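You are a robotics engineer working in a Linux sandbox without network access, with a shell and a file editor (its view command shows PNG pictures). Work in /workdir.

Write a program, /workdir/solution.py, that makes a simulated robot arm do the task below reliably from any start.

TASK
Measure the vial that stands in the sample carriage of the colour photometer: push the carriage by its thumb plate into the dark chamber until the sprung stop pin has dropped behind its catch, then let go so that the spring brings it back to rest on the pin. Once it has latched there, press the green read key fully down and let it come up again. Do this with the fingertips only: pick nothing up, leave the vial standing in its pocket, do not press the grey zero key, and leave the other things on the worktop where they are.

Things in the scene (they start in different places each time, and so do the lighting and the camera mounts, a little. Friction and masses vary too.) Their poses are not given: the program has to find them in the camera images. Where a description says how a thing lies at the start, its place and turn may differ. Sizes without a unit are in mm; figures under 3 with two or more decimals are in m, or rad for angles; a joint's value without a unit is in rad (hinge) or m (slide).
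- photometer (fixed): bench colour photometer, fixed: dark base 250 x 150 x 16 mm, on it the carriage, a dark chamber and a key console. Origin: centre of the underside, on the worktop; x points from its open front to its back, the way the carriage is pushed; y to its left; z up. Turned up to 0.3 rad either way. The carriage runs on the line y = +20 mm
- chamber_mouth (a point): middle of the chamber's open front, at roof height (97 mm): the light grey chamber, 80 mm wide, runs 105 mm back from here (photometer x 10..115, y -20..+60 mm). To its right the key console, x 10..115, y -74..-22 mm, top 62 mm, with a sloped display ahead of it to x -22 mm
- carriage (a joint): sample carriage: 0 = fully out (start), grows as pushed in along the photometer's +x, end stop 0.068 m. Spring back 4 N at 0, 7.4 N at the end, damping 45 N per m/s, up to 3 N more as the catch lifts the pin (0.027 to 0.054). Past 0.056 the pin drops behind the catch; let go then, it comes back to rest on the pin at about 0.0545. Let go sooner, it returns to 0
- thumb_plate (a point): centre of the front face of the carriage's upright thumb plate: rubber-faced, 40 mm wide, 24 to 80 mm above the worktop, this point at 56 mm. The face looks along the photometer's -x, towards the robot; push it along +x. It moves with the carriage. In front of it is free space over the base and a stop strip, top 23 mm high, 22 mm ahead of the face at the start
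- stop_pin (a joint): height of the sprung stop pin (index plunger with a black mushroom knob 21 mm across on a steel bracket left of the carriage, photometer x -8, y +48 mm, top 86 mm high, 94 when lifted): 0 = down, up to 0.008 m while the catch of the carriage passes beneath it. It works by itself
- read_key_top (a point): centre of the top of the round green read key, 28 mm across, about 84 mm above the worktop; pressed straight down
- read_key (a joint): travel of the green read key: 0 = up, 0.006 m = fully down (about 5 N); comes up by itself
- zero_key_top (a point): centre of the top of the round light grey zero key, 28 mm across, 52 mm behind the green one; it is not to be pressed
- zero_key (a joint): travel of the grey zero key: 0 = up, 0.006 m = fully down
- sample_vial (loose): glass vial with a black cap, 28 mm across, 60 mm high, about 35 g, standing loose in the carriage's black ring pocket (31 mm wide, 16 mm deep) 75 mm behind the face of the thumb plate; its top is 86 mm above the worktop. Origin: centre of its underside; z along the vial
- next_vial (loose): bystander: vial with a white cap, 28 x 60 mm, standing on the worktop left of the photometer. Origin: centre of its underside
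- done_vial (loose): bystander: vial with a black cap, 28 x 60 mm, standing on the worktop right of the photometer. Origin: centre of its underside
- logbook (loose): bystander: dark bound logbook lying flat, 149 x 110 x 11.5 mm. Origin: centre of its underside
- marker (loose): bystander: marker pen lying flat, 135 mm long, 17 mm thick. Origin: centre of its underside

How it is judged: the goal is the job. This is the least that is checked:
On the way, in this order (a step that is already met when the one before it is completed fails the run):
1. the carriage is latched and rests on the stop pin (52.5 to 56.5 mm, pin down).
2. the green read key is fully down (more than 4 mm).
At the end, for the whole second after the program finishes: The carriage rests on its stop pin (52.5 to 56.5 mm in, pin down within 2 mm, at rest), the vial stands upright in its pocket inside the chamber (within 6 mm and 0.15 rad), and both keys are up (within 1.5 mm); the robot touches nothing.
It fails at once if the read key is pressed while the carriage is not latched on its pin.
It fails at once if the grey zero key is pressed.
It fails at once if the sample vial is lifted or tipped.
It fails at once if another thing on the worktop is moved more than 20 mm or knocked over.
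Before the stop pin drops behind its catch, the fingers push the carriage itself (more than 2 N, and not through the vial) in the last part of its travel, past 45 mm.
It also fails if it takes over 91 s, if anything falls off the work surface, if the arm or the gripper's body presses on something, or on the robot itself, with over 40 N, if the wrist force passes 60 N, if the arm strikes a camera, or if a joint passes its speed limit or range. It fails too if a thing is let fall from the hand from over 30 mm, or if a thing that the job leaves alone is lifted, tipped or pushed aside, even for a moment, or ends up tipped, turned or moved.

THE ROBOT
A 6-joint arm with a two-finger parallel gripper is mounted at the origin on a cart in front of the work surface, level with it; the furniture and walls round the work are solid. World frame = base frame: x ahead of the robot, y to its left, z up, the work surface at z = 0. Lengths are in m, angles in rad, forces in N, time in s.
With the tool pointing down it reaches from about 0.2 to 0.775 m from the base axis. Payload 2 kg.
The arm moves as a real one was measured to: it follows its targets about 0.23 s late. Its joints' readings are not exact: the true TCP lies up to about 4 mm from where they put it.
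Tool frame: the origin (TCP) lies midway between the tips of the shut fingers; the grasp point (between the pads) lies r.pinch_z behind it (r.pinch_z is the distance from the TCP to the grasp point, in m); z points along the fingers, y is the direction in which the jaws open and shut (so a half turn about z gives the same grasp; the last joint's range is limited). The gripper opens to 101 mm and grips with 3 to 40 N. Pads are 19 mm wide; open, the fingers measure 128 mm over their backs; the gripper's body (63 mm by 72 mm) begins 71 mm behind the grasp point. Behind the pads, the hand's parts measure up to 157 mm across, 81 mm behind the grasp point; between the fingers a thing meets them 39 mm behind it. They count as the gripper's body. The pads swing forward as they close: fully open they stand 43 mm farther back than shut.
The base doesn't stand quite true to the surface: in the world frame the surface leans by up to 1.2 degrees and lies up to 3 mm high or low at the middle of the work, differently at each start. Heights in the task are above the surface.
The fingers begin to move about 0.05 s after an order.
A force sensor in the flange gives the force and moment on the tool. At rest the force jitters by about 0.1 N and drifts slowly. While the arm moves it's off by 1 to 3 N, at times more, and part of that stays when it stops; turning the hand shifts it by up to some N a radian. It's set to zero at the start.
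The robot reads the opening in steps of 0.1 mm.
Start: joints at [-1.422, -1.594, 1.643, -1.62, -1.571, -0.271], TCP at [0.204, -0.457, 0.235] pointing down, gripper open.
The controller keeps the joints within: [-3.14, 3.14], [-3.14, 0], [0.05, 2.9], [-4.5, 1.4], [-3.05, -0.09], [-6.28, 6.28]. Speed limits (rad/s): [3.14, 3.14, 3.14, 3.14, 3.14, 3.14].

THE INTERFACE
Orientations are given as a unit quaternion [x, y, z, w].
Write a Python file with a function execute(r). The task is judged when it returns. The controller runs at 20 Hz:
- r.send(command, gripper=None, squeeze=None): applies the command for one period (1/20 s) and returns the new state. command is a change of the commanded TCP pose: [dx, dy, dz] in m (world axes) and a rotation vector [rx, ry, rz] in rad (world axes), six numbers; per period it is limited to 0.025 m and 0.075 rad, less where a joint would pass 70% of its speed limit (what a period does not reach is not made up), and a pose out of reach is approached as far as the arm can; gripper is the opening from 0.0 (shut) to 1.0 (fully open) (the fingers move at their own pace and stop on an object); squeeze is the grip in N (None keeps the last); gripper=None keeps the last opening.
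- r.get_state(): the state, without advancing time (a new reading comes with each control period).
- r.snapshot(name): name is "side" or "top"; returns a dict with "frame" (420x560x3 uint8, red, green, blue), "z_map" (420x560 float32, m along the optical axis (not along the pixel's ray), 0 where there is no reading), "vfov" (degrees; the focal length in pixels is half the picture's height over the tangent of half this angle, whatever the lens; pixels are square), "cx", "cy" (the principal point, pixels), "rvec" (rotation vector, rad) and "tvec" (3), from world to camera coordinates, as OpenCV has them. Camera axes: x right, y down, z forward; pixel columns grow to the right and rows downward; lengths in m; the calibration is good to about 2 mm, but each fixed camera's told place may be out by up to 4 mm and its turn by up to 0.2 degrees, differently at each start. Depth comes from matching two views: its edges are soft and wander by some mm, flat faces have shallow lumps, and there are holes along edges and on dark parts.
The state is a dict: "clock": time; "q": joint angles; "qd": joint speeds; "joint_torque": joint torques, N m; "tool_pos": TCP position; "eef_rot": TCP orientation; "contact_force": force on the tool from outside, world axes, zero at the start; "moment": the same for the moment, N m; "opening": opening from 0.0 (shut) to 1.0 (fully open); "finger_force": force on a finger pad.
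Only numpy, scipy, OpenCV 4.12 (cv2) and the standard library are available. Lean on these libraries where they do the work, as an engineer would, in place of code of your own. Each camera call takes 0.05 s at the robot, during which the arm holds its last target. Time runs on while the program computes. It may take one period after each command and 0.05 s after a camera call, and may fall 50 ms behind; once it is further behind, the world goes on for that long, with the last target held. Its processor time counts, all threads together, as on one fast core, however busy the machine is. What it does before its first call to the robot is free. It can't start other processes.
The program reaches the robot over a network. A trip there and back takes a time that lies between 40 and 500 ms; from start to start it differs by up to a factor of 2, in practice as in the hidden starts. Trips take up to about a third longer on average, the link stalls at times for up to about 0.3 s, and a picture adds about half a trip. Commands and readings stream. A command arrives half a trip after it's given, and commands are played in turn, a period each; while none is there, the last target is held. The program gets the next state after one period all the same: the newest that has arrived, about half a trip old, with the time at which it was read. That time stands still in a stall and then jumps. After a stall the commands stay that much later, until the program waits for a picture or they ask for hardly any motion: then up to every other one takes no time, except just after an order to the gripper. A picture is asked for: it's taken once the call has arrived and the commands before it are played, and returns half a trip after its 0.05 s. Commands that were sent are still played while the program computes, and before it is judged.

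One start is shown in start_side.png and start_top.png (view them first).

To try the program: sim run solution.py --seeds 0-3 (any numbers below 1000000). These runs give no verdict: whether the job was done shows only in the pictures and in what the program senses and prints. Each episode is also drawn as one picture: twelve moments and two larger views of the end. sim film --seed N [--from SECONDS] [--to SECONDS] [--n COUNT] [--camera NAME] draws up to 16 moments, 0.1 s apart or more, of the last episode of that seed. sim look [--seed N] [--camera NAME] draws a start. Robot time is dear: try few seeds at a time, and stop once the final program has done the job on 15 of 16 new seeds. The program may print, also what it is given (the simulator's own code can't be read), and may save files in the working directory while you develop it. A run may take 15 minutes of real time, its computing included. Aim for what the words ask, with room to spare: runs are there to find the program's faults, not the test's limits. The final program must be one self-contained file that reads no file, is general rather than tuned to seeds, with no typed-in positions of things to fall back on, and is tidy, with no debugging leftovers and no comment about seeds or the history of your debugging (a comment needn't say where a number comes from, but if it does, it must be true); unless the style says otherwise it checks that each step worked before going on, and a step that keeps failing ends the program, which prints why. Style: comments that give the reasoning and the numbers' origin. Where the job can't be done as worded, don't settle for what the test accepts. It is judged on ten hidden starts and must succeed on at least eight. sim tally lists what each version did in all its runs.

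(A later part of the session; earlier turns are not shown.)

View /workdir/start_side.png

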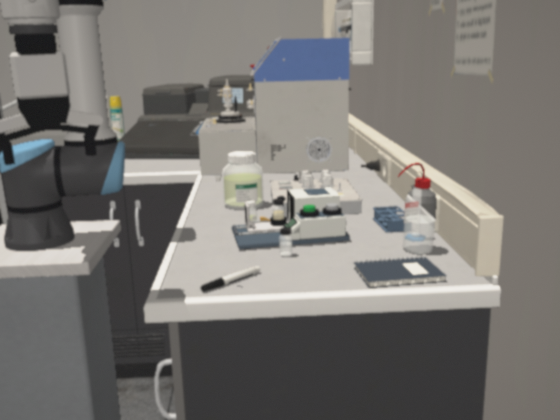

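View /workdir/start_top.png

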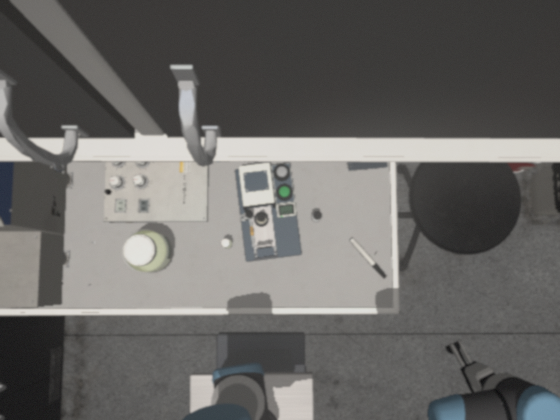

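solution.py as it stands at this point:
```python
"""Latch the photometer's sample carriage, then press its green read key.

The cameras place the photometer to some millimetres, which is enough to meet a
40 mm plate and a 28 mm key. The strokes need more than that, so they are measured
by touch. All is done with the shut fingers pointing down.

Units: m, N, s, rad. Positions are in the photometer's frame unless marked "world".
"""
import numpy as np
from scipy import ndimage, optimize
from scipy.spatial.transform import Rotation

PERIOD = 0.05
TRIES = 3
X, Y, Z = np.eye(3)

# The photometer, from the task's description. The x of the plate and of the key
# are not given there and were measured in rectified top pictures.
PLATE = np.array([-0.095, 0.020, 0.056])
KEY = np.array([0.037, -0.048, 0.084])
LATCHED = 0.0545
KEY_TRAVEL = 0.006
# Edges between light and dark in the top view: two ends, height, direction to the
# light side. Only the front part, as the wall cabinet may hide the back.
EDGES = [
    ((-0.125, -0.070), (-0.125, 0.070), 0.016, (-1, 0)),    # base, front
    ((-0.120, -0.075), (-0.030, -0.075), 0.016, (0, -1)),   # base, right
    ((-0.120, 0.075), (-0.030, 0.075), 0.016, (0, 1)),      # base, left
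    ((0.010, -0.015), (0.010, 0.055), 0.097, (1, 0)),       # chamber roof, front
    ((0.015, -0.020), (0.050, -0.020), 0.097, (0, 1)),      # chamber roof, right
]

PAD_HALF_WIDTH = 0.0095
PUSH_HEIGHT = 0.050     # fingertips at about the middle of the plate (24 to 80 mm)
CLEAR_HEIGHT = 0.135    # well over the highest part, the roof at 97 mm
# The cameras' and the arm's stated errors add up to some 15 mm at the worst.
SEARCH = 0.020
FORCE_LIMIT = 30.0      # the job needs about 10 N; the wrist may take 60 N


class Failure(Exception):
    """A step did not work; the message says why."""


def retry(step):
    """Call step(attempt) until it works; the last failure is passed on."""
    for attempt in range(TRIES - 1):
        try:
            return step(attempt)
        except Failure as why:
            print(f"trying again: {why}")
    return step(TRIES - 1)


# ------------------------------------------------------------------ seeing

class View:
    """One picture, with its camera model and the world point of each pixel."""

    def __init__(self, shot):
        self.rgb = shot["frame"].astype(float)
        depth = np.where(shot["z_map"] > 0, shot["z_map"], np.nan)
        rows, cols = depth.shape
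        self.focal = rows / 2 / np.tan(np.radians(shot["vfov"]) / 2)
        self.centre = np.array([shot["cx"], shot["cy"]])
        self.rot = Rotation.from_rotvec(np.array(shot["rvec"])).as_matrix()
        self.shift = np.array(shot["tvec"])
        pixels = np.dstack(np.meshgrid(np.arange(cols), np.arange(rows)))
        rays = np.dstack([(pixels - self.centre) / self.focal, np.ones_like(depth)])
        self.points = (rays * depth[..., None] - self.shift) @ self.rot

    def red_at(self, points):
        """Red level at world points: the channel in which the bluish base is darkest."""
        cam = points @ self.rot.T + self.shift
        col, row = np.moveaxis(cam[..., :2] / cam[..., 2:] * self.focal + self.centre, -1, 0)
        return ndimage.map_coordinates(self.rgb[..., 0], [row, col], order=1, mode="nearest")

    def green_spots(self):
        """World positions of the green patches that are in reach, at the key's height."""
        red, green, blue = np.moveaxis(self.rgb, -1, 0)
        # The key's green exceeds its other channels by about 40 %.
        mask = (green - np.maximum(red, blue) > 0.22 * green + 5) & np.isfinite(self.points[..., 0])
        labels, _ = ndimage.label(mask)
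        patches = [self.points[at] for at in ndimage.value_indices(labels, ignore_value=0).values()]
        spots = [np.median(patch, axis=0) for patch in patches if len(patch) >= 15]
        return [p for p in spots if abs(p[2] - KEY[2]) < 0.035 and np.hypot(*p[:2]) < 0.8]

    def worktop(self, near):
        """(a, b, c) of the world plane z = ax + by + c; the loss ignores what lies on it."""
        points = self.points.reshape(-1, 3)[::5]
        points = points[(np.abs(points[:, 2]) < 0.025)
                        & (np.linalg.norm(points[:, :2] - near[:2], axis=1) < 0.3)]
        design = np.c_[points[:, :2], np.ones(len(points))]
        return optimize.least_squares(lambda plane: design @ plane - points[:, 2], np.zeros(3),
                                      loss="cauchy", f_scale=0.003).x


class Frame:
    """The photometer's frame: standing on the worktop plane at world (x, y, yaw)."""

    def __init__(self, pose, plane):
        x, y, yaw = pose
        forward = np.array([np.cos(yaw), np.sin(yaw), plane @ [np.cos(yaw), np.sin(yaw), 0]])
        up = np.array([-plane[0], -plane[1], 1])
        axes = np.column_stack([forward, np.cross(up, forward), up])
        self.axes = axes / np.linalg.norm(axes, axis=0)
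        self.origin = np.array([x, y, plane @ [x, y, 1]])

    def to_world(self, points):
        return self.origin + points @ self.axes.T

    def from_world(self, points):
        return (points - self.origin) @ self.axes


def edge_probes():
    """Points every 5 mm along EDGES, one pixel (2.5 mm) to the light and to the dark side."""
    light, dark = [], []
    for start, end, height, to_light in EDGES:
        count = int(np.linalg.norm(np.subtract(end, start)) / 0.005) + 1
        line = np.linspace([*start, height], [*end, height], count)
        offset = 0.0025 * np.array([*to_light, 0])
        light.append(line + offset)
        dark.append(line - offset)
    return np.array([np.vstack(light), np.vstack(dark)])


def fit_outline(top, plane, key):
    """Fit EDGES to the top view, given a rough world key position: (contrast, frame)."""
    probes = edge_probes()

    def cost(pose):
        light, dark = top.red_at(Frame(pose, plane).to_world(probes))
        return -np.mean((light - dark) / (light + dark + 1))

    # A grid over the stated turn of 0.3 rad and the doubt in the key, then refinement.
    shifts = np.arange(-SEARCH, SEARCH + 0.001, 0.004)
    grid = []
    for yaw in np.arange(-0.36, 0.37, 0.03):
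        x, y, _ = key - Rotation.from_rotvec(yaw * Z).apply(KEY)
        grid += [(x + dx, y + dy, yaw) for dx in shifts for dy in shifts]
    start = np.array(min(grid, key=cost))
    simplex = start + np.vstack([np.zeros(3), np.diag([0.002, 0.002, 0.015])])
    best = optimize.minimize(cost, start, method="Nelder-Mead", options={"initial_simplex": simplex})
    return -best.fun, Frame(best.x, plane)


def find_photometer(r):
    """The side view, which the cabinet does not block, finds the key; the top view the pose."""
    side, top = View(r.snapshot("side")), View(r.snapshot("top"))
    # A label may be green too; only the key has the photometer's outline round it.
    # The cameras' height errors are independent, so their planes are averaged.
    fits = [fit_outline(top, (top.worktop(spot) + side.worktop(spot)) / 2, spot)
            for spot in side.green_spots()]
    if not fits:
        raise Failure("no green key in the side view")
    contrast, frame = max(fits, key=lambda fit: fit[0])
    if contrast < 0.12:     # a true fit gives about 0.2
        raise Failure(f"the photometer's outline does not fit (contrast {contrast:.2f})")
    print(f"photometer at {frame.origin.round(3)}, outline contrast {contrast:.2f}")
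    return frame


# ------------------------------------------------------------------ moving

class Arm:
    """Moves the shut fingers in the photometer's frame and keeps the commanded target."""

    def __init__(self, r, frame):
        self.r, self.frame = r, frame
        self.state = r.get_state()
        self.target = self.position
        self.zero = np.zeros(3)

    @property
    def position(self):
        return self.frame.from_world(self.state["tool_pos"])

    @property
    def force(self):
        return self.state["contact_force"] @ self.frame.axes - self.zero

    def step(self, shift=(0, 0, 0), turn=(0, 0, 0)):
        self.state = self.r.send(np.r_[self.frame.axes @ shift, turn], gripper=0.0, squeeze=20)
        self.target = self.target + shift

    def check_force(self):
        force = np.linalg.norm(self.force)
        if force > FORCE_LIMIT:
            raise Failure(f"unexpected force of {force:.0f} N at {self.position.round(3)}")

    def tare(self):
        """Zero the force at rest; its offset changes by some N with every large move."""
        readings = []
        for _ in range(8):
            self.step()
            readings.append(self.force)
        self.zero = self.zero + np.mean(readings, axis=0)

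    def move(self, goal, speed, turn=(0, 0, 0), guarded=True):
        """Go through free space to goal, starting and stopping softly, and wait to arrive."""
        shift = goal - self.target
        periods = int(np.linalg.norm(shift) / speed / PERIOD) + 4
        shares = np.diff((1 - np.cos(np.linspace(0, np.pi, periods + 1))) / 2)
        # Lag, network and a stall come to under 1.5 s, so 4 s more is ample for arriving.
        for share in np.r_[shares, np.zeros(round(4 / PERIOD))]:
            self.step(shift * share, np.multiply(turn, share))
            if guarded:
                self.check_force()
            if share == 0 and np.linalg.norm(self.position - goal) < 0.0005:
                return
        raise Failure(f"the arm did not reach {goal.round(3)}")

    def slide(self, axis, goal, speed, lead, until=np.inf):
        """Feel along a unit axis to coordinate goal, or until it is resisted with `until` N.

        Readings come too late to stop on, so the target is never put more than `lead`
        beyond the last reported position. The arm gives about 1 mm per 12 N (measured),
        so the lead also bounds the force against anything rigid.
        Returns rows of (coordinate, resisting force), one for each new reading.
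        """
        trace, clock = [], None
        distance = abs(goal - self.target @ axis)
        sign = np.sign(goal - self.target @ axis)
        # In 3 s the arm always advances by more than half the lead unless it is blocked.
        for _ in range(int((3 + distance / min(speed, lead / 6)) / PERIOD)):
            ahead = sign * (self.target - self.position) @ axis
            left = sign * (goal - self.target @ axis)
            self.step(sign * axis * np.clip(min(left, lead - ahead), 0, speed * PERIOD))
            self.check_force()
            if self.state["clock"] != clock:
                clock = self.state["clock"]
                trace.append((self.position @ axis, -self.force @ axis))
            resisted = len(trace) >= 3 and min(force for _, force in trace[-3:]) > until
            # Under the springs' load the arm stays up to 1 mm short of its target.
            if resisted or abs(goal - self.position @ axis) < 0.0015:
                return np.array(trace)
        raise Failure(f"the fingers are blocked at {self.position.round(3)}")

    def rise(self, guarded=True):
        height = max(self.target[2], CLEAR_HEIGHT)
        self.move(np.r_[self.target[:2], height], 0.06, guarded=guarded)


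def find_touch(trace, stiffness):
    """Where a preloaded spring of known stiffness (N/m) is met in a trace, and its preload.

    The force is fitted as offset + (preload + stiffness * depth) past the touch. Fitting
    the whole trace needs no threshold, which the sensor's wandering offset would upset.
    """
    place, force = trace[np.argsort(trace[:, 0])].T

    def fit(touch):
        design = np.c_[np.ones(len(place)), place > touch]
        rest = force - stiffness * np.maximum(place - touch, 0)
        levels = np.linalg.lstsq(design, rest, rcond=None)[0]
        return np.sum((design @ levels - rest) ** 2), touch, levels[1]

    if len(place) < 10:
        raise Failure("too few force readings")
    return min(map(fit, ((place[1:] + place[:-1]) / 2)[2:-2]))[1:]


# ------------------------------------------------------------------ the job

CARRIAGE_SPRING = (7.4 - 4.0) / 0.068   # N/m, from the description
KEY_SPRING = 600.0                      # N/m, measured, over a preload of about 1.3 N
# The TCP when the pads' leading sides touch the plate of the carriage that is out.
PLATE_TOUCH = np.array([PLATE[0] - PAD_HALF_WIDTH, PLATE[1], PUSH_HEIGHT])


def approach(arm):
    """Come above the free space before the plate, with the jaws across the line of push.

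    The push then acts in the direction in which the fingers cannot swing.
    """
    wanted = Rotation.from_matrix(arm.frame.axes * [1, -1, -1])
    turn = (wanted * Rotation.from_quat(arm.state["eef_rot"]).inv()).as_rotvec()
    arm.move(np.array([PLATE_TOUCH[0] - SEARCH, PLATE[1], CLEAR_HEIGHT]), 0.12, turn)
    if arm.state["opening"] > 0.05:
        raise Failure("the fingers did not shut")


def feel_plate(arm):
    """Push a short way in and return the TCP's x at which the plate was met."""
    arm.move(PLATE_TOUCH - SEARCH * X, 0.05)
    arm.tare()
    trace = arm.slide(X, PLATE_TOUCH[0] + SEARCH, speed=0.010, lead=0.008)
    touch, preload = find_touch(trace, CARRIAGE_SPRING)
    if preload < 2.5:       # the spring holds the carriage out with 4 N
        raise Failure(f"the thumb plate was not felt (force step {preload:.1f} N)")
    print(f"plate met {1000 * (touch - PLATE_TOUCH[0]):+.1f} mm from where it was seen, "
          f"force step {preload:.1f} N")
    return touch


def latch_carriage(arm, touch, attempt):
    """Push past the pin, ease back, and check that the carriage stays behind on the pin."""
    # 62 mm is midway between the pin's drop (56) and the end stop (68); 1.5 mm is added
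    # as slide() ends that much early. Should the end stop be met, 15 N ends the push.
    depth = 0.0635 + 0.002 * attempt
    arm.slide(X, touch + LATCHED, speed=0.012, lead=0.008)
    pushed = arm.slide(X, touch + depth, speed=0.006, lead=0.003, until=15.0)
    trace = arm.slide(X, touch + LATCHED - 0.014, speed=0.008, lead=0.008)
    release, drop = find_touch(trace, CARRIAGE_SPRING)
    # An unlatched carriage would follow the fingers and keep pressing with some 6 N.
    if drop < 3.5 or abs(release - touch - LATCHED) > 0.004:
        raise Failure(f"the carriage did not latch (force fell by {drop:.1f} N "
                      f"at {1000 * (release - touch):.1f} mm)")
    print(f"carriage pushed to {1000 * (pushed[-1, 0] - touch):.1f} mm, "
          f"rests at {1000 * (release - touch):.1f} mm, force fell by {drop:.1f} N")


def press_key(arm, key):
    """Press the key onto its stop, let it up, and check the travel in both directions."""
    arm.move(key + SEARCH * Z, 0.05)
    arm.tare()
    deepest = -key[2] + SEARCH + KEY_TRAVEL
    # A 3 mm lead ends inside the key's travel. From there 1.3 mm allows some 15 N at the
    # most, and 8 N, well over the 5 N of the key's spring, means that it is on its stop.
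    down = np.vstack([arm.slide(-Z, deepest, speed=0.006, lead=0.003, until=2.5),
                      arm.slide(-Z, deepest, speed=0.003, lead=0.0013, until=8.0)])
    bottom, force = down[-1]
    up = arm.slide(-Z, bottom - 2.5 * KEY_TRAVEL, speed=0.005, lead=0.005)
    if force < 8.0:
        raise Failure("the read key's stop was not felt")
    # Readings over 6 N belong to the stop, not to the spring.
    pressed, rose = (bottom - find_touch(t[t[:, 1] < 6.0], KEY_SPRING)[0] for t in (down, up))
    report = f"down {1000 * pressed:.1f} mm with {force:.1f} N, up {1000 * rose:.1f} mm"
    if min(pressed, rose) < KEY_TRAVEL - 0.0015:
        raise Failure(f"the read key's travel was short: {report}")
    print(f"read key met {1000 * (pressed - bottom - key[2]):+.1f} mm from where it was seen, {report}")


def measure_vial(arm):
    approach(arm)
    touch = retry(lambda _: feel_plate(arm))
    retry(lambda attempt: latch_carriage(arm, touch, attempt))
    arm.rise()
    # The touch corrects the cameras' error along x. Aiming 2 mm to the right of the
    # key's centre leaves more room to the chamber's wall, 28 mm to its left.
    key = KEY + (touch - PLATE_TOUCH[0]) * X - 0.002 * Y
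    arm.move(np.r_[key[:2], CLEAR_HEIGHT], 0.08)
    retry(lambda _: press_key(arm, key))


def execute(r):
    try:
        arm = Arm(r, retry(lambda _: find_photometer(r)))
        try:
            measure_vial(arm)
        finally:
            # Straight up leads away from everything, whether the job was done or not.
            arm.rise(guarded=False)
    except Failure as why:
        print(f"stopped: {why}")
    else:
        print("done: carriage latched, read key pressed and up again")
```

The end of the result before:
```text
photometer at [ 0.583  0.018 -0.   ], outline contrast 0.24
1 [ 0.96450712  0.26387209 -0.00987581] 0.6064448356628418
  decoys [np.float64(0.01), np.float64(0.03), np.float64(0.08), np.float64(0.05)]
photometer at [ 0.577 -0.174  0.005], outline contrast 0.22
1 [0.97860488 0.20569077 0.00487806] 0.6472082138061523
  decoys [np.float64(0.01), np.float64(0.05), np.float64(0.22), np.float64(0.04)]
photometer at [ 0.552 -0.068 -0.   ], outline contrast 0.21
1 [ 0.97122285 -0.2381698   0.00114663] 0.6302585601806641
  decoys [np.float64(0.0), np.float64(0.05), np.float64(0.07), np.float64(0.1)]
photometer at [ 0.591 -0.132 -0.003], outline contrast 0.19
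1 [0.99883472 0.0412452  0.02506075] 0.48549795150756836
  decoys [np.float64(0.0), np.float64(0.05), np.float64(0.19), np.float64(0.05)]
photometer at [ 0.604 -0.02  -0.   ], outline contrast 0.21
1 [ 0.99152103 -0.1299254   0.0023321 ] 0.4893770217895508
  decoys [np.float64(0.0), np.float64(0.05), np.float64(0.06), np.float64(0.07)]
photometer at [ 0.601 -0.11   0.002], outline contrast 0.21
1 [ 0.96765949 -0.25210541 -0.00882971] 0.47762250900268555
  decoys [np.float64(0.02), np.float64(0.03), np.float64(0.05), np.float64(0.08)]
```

```bash
cd /workdir; sim run solution.py --seeds 0-2
```

```text
seed 0: ran (43.67 s, 0.66 s of it while the program computed)
  peaks (forces smoothed over 0.04 s; joint_speed as a share of its limit): {'wrist_N': 14.68, 'joint_speed': 0.12}
  printed:
    photometer at [ 0.577 -0.175  0.005], outline contrast 0.22
    plate met -1.1 mm from where it was seen, force step 4.8 N
    carriage pushed to 62.1 mm, rests at 54.9 mm, force fell by 6.7 N
    read key met -3.2 mm from where it was seen, down 6.0 mm with 9.8 N, up 6.1 mm
    done: carriage latched, read key pressed and up again
seed 1: ran (44.5 s, 0.56 s of it while the program computed)
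  peaks (forces smoothed over 0.04 s; joint_speed as a share of its limit): {'wrist_N': 15.71, 'joint_speed': 0.14}
  printed:
    photometer at [ 0.583  0.018 -0.   ], outline contrast 0.24
    plate met +3.8 mm from where it was seen, force step 4.9 N
    carriage pushed to 62.1 mm, rests at 54.7 mm, force fell by 6.6 N
    read key met -0.3 mm from where it was seen, down 6.3 mm with 9.7 N, up 6.3 mm
    done: carriage latched, read key pressed and up again
seed 2: ran (48.39 s, 0.73 s of it while the program computed)
  peaks (forces smoothed over 0.04 s; joint_speed as a share of its limit): {'wrist_N': 18.1, 'joint_speed': 0.14}
  printed:
    photometer at [ 0.552 -0.068  0.   ], outline contrast 0.21
    plate met -1.2 mm from where it was seen, force step 4.8 N
    carriage pushed to 62.1 mm, rests at 55.0 mm, force fell by 6.8 N
    read key met -0.5 mm from where it was seen, down 6.3 mm with 10.9 N, up 6.3 mm
    done: carriage latched, read key pressed and up again
seed 0 drawn, picture: /workdir/pics/film_10_0.png
seed 1 drawn, picture: /workdir/pics/film_10_1.png
seed 2 drawn, picture: /workdir/pics/film_10_2.png
3 run
```

View /workdir/pics/film_10_2.png

```bash
cd /workdir; sim film --help
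```

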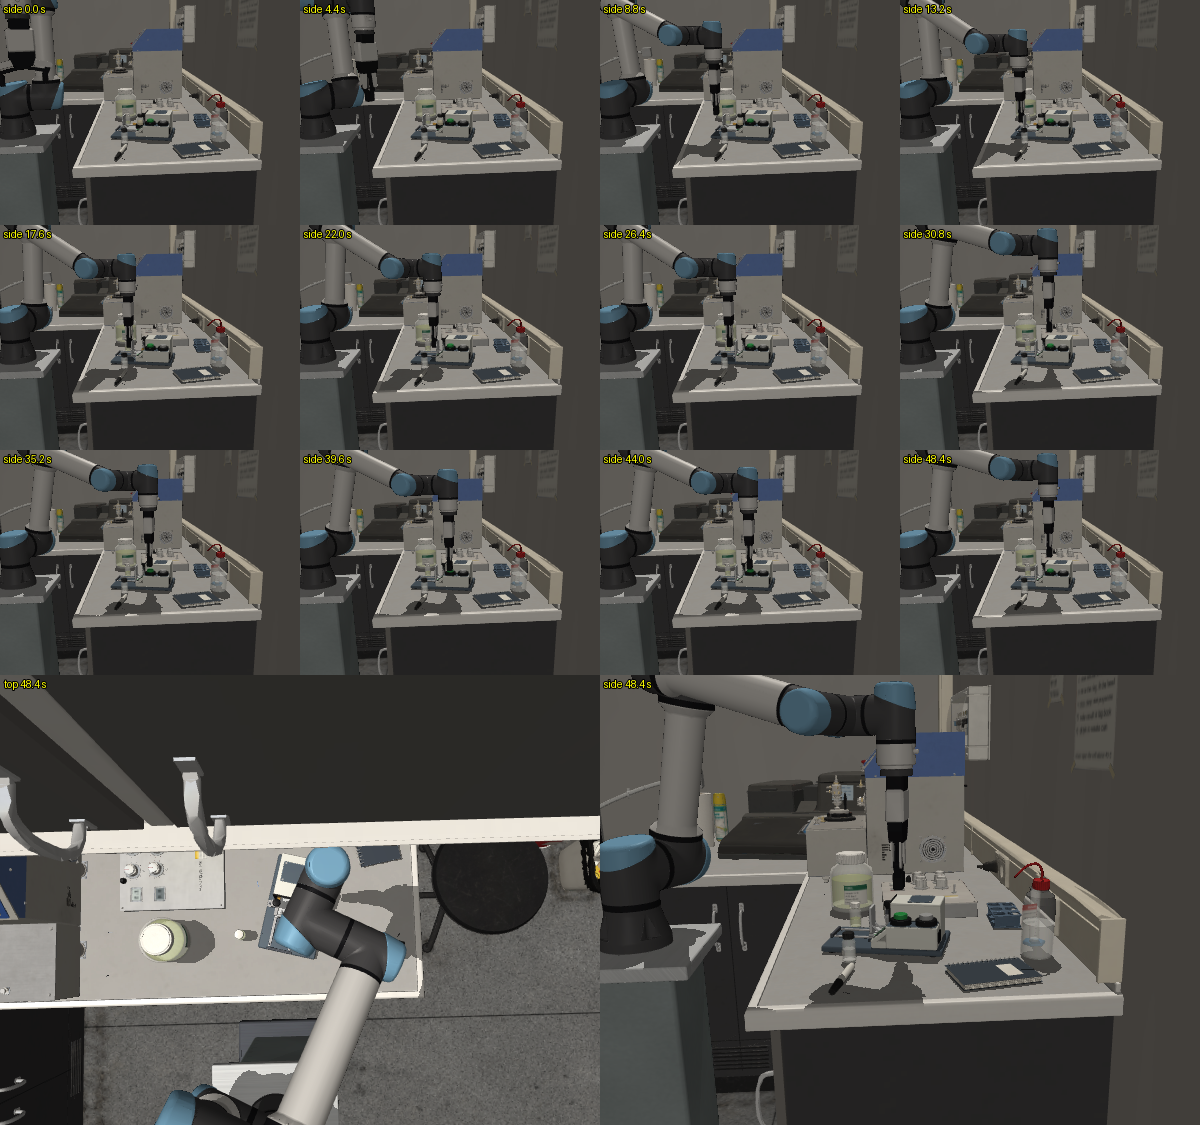

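```text
usage: sim film [-h] [--seed SEED] [--from START] [--to STOP] [--n N]
                [--camera CAMERA]

options:
  -h, --help       show this help message and exit
  --seed SEED
  --from START
  --to STOP
  --n N
  --camera CAMERA
```

```bash
cd /workdir; python3 - <<'E'
s=open('solution.py').read()
s=s.replace("PUSH_HEIGHT = 0.050     # fingertips at about the middle of the plate (24 to 80 mm)\n","""# The tips reach 22 mm below the plate's top edge, so that only the 30 mm long pads
# touch it and not the wider links above them.
PUSH_HEIGHT = 0.058
""")
s=s.replace("""        height = max(self.target[2], CLEAR_HEIGHT)
        self.move(np.r_[self.target[:2], height], 0.06, guarded=guarded)""",'''        """Go up from where the fingers are, which also takes off any sideways load."""
        x, y, z = self.position
        self.move(np.array([x, y, max(z, CLEAR_HEIGHT)]), 0.06, guarded=guarded)''')
s=s.replace("only the 30 mm long pads\n# touch it and not the wider links above them.","only the pads touch it\n# and not the wider links above them.")
open('solution.py','w').write(s)
E
sim run solution.py --seeds 100-105
```

```text
seed 100: ran (48.09 s, 0.67 s of it while the program computed)
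  peaks (forces smoothed over 0.04 s; joint_speed as a share of its limit): {'wrist_N': 18.97, 'joint_speed': 0.15}
  printed:
    photometer at [ 0.549 -0.001 -0.006], outline contrast 0.16
    plate met +2.6 mm from where it was seen, force step 4.7 N
    carriage pushed to 62.1 mm, rests at 54.8 mm, force fell by 6.7 N
    read key met +5.5 mm from where it was seen, down 6.1 mm with 10.6 N, up 6.2 mm
    done: carriage latched, read key pressed and up again
seed 101: ran (42.63 s, 0.91 s of it while the program computed)
  peaks (forces smoothed over 0.04 s; joint_speed as a share of its limit): {'wrist_N': 16.07, 'joint_speed': 0.13}
  printed:
    photometer at [ 0.606 -0.059 -0.005], outline contrast 0.23
    plate met +0.8 mm from where it was seen, force step 4.7 N
    carriage pushed to 62.0 mm, rests at 54.9 mm, force fell by 6.7 N
    read key met +2.6 mm from where it was seen, down 6.2 mm with 8.8 N, up 6.2 mm
    done: carriage latched, read key pressed and up again
seed 102: ran (44.03 s, 0.79 s of it while the program computed)
  peaks (forces smoothed over 0.04 s; joint_speed as a share of its limit): {'wrist_N': 16.59, 'joint_speed': 0.13}
  printed:
    photometer at [ 0.607 -0.084  0.   ], outline contrast 0.20
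    plate met -0.2 mm from where it was seen, force step 4.9 N
    carriage pushed to 62.4 mm, rests at 54.5 mm, force fell by 6.7 N
    read key met -2.3 mm from where it was seen, down 6.3 mm with 11.8 N, up 6.3 mm
    done: carriage latched, read key pressed and up again
seed 103: ran (40.36 s, 0.68 s of it while the program computed)
  peaks (forces smoothed over 0.04 s; joint_speed as a share of its limit): {'wrist_N': 18.33, 'joint_speed': 0.13}
  printed:
    photometer at [ 0.517 -0.082 -0.008], outline contrast 0.20
    plate met -1.3 mm from where it was seen, force step 4.8 N
    carriage pushed to 62.0 mm, rests at 55.0 mm, force fell by 6.5 N
    read key met +5.2 mm from where it was seen, down 6.3 mm with 11.0 N, up 6.2 mm
    done: carriage latched, read key pressed and up again
seed 104: ran (46.09 s, 0.52 s of it while the program computed)
  peaks (forces smoothed over 0.04 s; joint_speed as a share of its limit): {'wrist_N': 17.79, 'joint_speed': 0.14}
  printed:
    photometer at [ 0.545 -0.036 -0.004], outline contrast 0.22
    plate met +6.8 mm from where it was seen, force step 4.8 N
    carriage pushed to 62.1 mm, rests at 54.6 mm, force fell by 6.7 N
    read key met +4.4 mm from where it was seen, down 6.2 mm with 11.0 N, up 6.2 mm
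    done: carriage latched, read key pressed and up again
seed 105: ran (44.35 s, 0.25 s of it while the program computed)
  peaks (forces smoothed over 0.04 s; joint_speed as a share of its limit): {'wrist_N': 15.83, 'joint_speed': 0.13}
  printed:
    photometer at [ 0.585 -0.133  0.   ], outline contrast 0.20
    plate met -0.2 mm from where it was seen, force step 4.7 N
    carriage pushed to 62.3 mm, rests at 54.0 mm, force fell by 6.4 N
    read key met +2.6 mm from where it was seen, down 6.2 mm with 10.5 N, up 6.3 mm
    done: carriage latched, read key pressed and up again
seed 100 drawn, picture: /workdir/pics/film_16_100.png
seed 101 drawn, picture: /workdir/pics/film_16_101.png
seed 102 drawn, picture: /workdir/pics/film_16_102.png
seed 103 drawn, picture: /workdir/pics/film_16_103.png
seed 104 drawn, picture: /workdir/pics/film_16_104.png
seed 105 drawn, picture: /workdir/pics/film_16_105.png
6 run
```

```bash
cd /workdir; sim look --seed 100 --camera top; ls -t pics | head -2; cp pics/$(ls -t pics | head -1) v.png
```

View /workdir/v.png

View /workdir/pics/film_16_100.png

```text
picture: /workdir/pics/look_1.png
look_1.png
film_16_105.png
```

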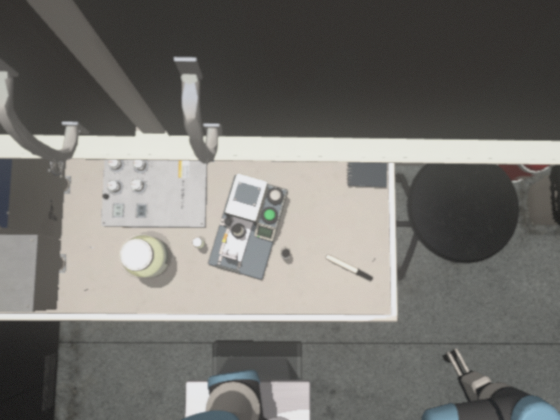

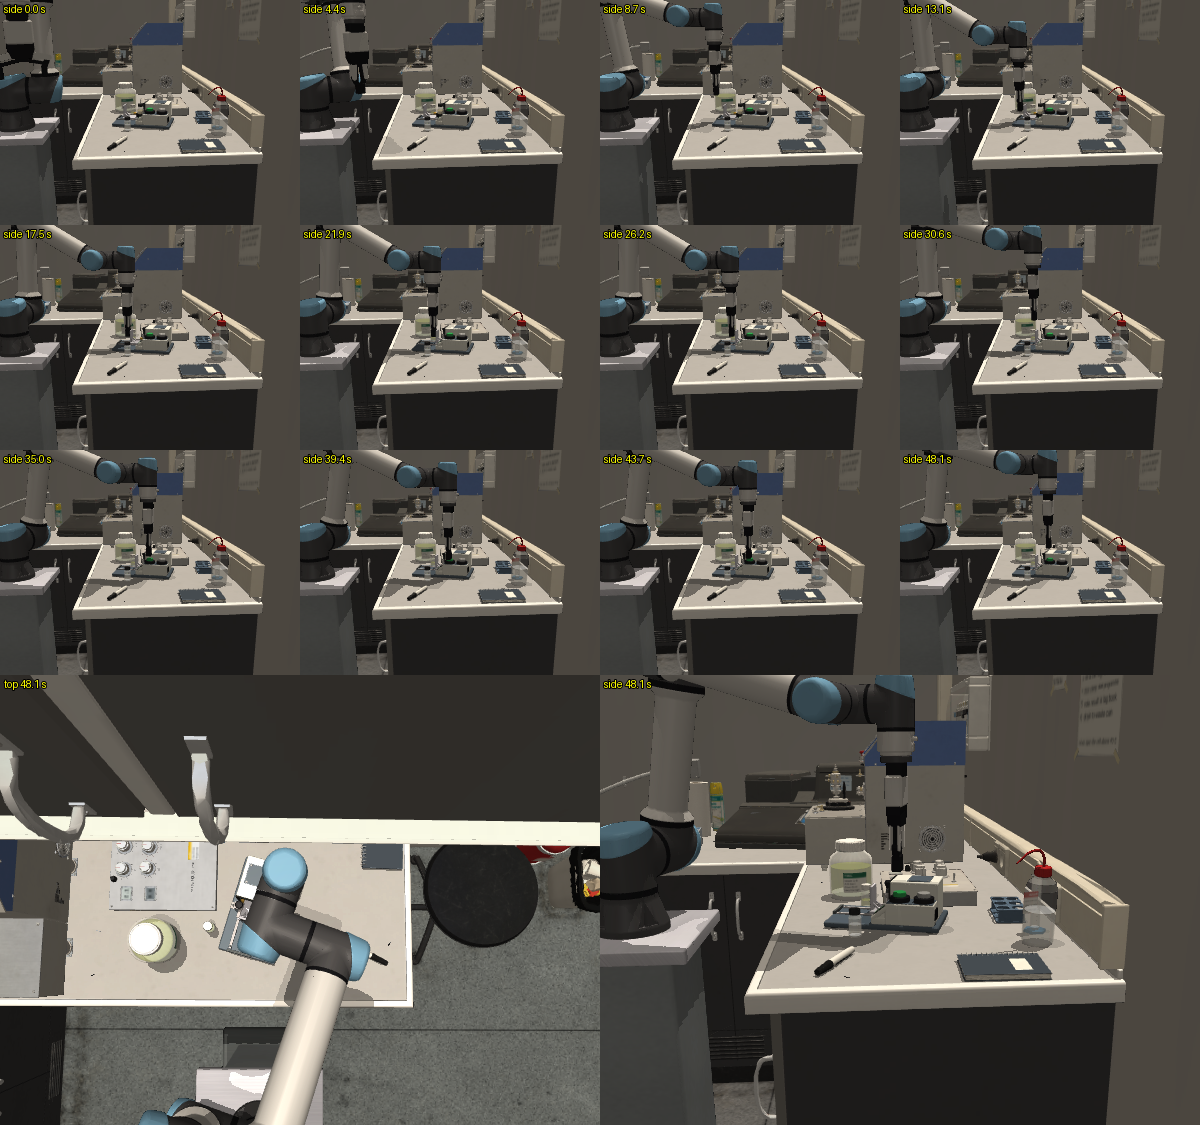

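```bash
cd /workdir; sim run solution.py --seeds 106-110 | grep -v drawn
```

```text
seed 106: ran (47.08 s, 0.44 s of it while the program computed)
  peaks (forces smoothed over 0.04 s; joint_speed as a share of its limit): {'wrist_N': 15.65, 'joint_speed': 0.13}
  printed:
    photometer at [ 0.617 -0.086 -0.001], outline contrast 0.23
    plate met +4.4 mm from where it was seen, force step 4.9 N
    carriage pushed to 62.0 mm, rests at 54.9 mm, force fell by 6.6 N
    read key met +1.8 mm from where it was seen, down 6.3 mm with 8.8 N, up 6.3 mm
    done: carriage latched, read key pressed and up again
seed 107: ran (44.78 s, 0.47 s of it while the program computed)
  peaks (forces smoothed over 0.04 s; joint_speed as a share of its limit): {'wrist_N': 18.83, 'joint_speed': 0.14}
  printed:
    photometer at [ 0.536 -0.039 -0.003], outline contrast 0.20
    plate met +1.3 mm from where it was seen, force step 4.9 N
    carriage pushed to 62.0 mm, rests at 54.7 mm, force fell by 6.9 N
    read key met +2.8 mm from where it was seen, down 6.3 mm with 9.8 N, up 6.2 mm
    done: carriage latched, read key pressed and up again
seed 108: ran (46.29 s, 0.44 s of it while the program computed)
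  peaks (forces smoothed over 0.04 s; joint_speed as a share of its limit): {'wrist_N': 17.27, 'joint_speed': 0.13}
  printed:
    photometer at [ 0.575 -0.117  0.003], outline contrast 0.23
    plate met +1.3 mm from where it was seen, force step 4.7 N
    carriage pushed to 62.1 mm, rests at 55.2 mm, force fell by 6.4 N
    read key met -1.4 mm from where it was seen, down 6.0 mm with 11.0 N, up 6.3 mm
    done: carriage latched, read key pressed and up again
seed 109: ran (48.45 s, 0.49 s of it while the program computed)
  peaks (forces smoothed over 0.04 s; joint_speed as a share of its limit): {'wrist_N': 16.47, 'joint_speed': 0.12}
  printed:
    photometer at [ 0.58  -0.16   0.002], outline contrast 0.21
    plate met +4.1 mm from where it was seen, force step 5.0 N
    carriage pushed to 62.0 mm, rests at 54.8 mm, force fell by 6.8 N
    read key met +2.4 mm from where it was seen, down 6.3 mm with 10.3 N, up 6.2 mm
    done: carriage latched, read key pressed and up again
seed 110: ran (44.94 s, 0.23 s of it while the program computed)
  peaks (forces smoothed over 0.04 s; joint_speed as a share of its limit): {'wrist_N': 16.69, 'joint_speed': 0.13}
  printed:
    photometer at [ 0.585 -0.084  0.001], outline contrast 0.20
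    plate met +9.4 mm from where it was seen, force step 4.7 N
    carriage pushed to 62.0 mm, rests at 54.8 mm, force fell by 6.7 N
    read key met -0.7 mm from where it was seen, down 6.3 mm with 10.1 N, up 6.2 mm
    done: carriage latched, read key pressed and up again
5 run
```

```bash
cd /workdir; sim run solution.py --seeds 111-115 | grep -v drawn; sim tally; python3 - <<'E'
import cv2,glob,numpy as np
t=[]
for s in range(100,116):
    im=cv2.imread(sorted(glob.glob(f'pics/film_*_{s}.png'))[-1])
    c=cv2.resize(im[840:1020,780:1020],None,fx=2,fy=2,interpolation=cv2.INTER_CUBIC);cv2.putText(c,str(s),(5,20),0,.7,(0,255,255),2);t.append(c)
cv2.imwrite('v.png',np.vstack([np.hstack(t[i:i+4]) for i in range(0,16,4)]))
E
```

View /workdir/v.png

```text
seed 111: ran (46.23 s, 0.47 s of it while the program computed)
  peaks (forces smoothed over 0.04 s; joint_speed as a share of its limit): {'wrist_N': 19.05, 'joint_speed': 0.13}
  printed:
    photometer at [ 0.521 -0.061  0.003], outline contrast 0.20
    plate met +1.8 mm from where it was seen, force step 4.7 N
    carriage pushed to 62.1 mm, rests at 54.7 mm, force fell by 6.7 N
    read key met -0.6 mm from where it was seen, down 6.3 mm with 9.0 N, up 6.2 mm
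    done: carriage latched, read key pressed and up again
seed 112: ran (44.05 s, 0.5 s of it while the program computed)
  peaks (forces smoothed over 0.04 s; joint_speed as a share of its limit): {'wrist_N': 18.97, 'joint_speed': 0.14}
  printed:
    photometer at [ 0.568 -0.042  0.002], outline contrast 0.21
    plate met +2.6 mm from where it was seen, force step 4.7 N
    carriage pushed to 62.0 mm, rests at 54.5 mm, force fell by 6.5 N
    read key met -4.7 mm from where it was seen, down 6.3 mm with 10.8 N, up 6.3 mm
    done: carriage latched, read key pressed and up again
seed 113: ran (48.83 s, 0.54 s of it while the program computed)
  peaks (forces smoothed over 0.04 s; joint_speed as a share of its limit): {'wrist_N': 16.36, 'joint_speed': 0.14}
  printed:
    photometer at [ 0.579 -0.018  0.007], outline contrast 0.16
    plate met -2.3 mm from where it was seen, force step 4.8 N
    carriage pushed to 62.0 mm, rests at 54.8 mm, force fell by 6.5 N
    read key met -4.5 mm from where it was seen, down 6.2 mm with 9.4 N, up 6.2 mm
    done: carriage latched, read key pressed and up again
seed 114: ran (44.28 s, 0.37 s of it while the program computed)
  peaks (forces smoothed over 0.04 s; joint_speed as a share of its limit): {'wrist_N': 19.23, 'joint_speed': 0.14}
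  printed:
    photometer at [ 0.513 -0.009 -0.001], outline contrast 0.19
    plate met +8.7 mm from where it was seen, force step 4.7 N
    carriage pushed to 62.0 mm, rests at 54.8 mm, force fell by 6.6 N
    read key met -1.3 mm from where it was seen, down 6.4 mm with 10.6 N, up 6.2 mm
    done: carriage latched, read key pressed and up again
seed 115: ran (46.96 s, 0.21 s of it while the program computed)
  peaks (forces smoothed over 0.04 s; joint_speed as a share of its limit): {'wrist_N': 17.36, 'joint_speed': 0.13}
  printed:
    photometer at [ 0.544 -0.092  0.003], outline contrast 0.17
    plate met +3.5 mm from where it was seen, force step 4.8 N
    carriage pushed to 62.1 mm, rests at 54.9 mm, force fell by 6.4 N
    read key met -3.4 mm from where it was seen, down 6.1 mm with 9.3 N, up 6.3 mm
    done: carriage latched, read key pressed and up again
5 run
version 1, cap.py: 6 runs, on seeds 0-5; peak wrist force 0 N, highest fall 0 mm, largest shift of a thing to be left alone 0 mm
version 2, t1.py: 1 runs, on seeds 0; peak wrist force 10 N, highest fall 0 mm, largest shift of a thing to be left alone 0 mm
version 3, solution.py: 3 runs, on seeds 0-2; peak wrist force 18 N, highest fall 0 mm, largest shift of a thing to be left alone 0 mm
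version 4, solution.py as it stands: 16 runs, on seeds 100-115; peak wrist force 19 N, highest fall 0 mm, largest shift of a thing to be left alone 0 mm
```

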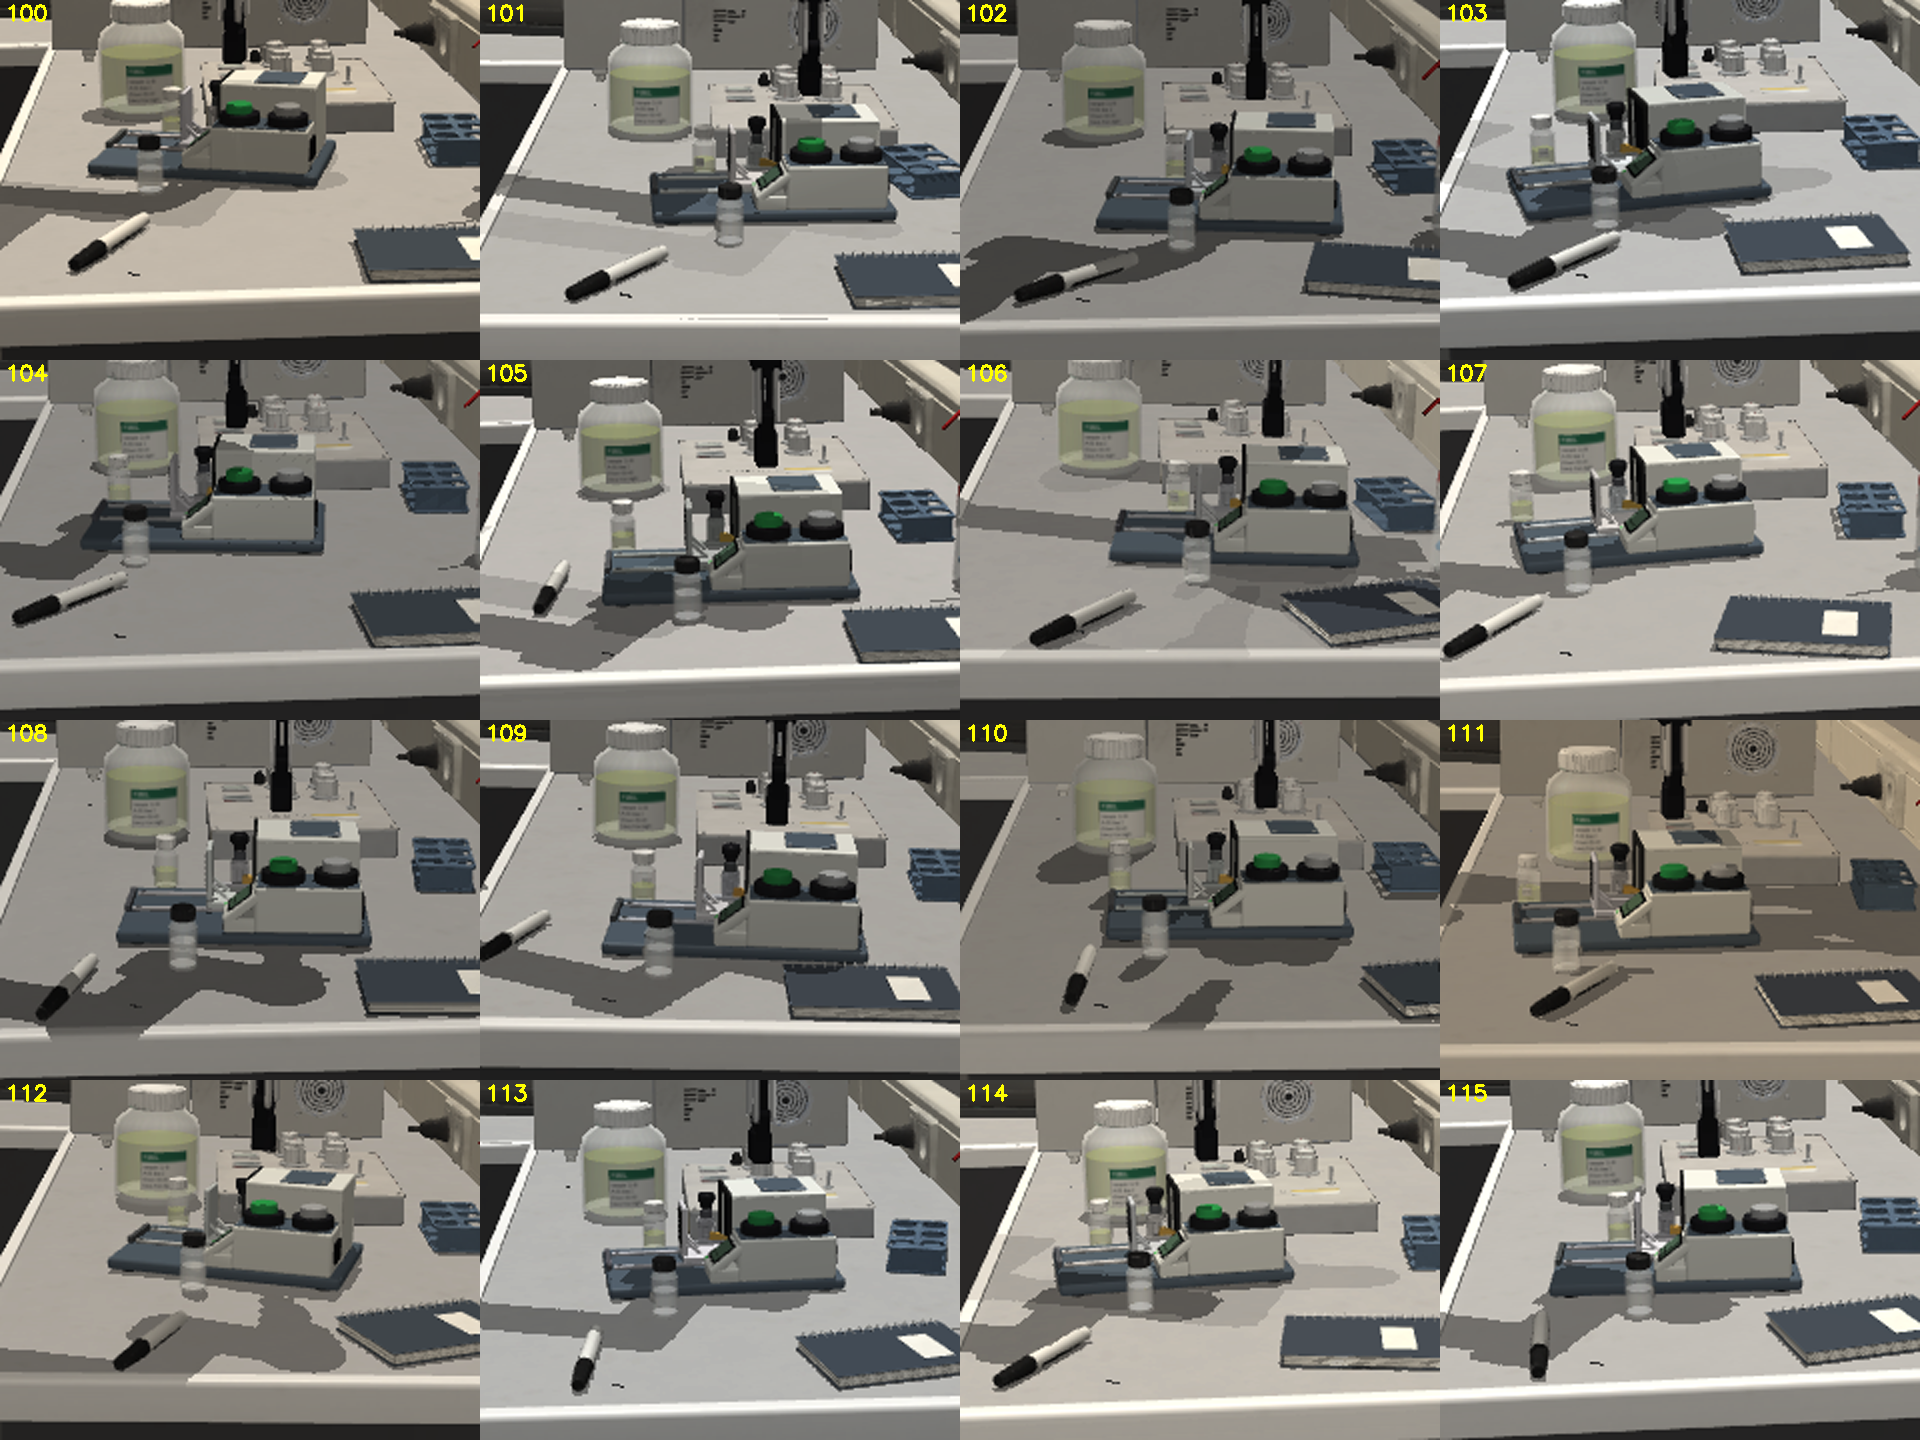

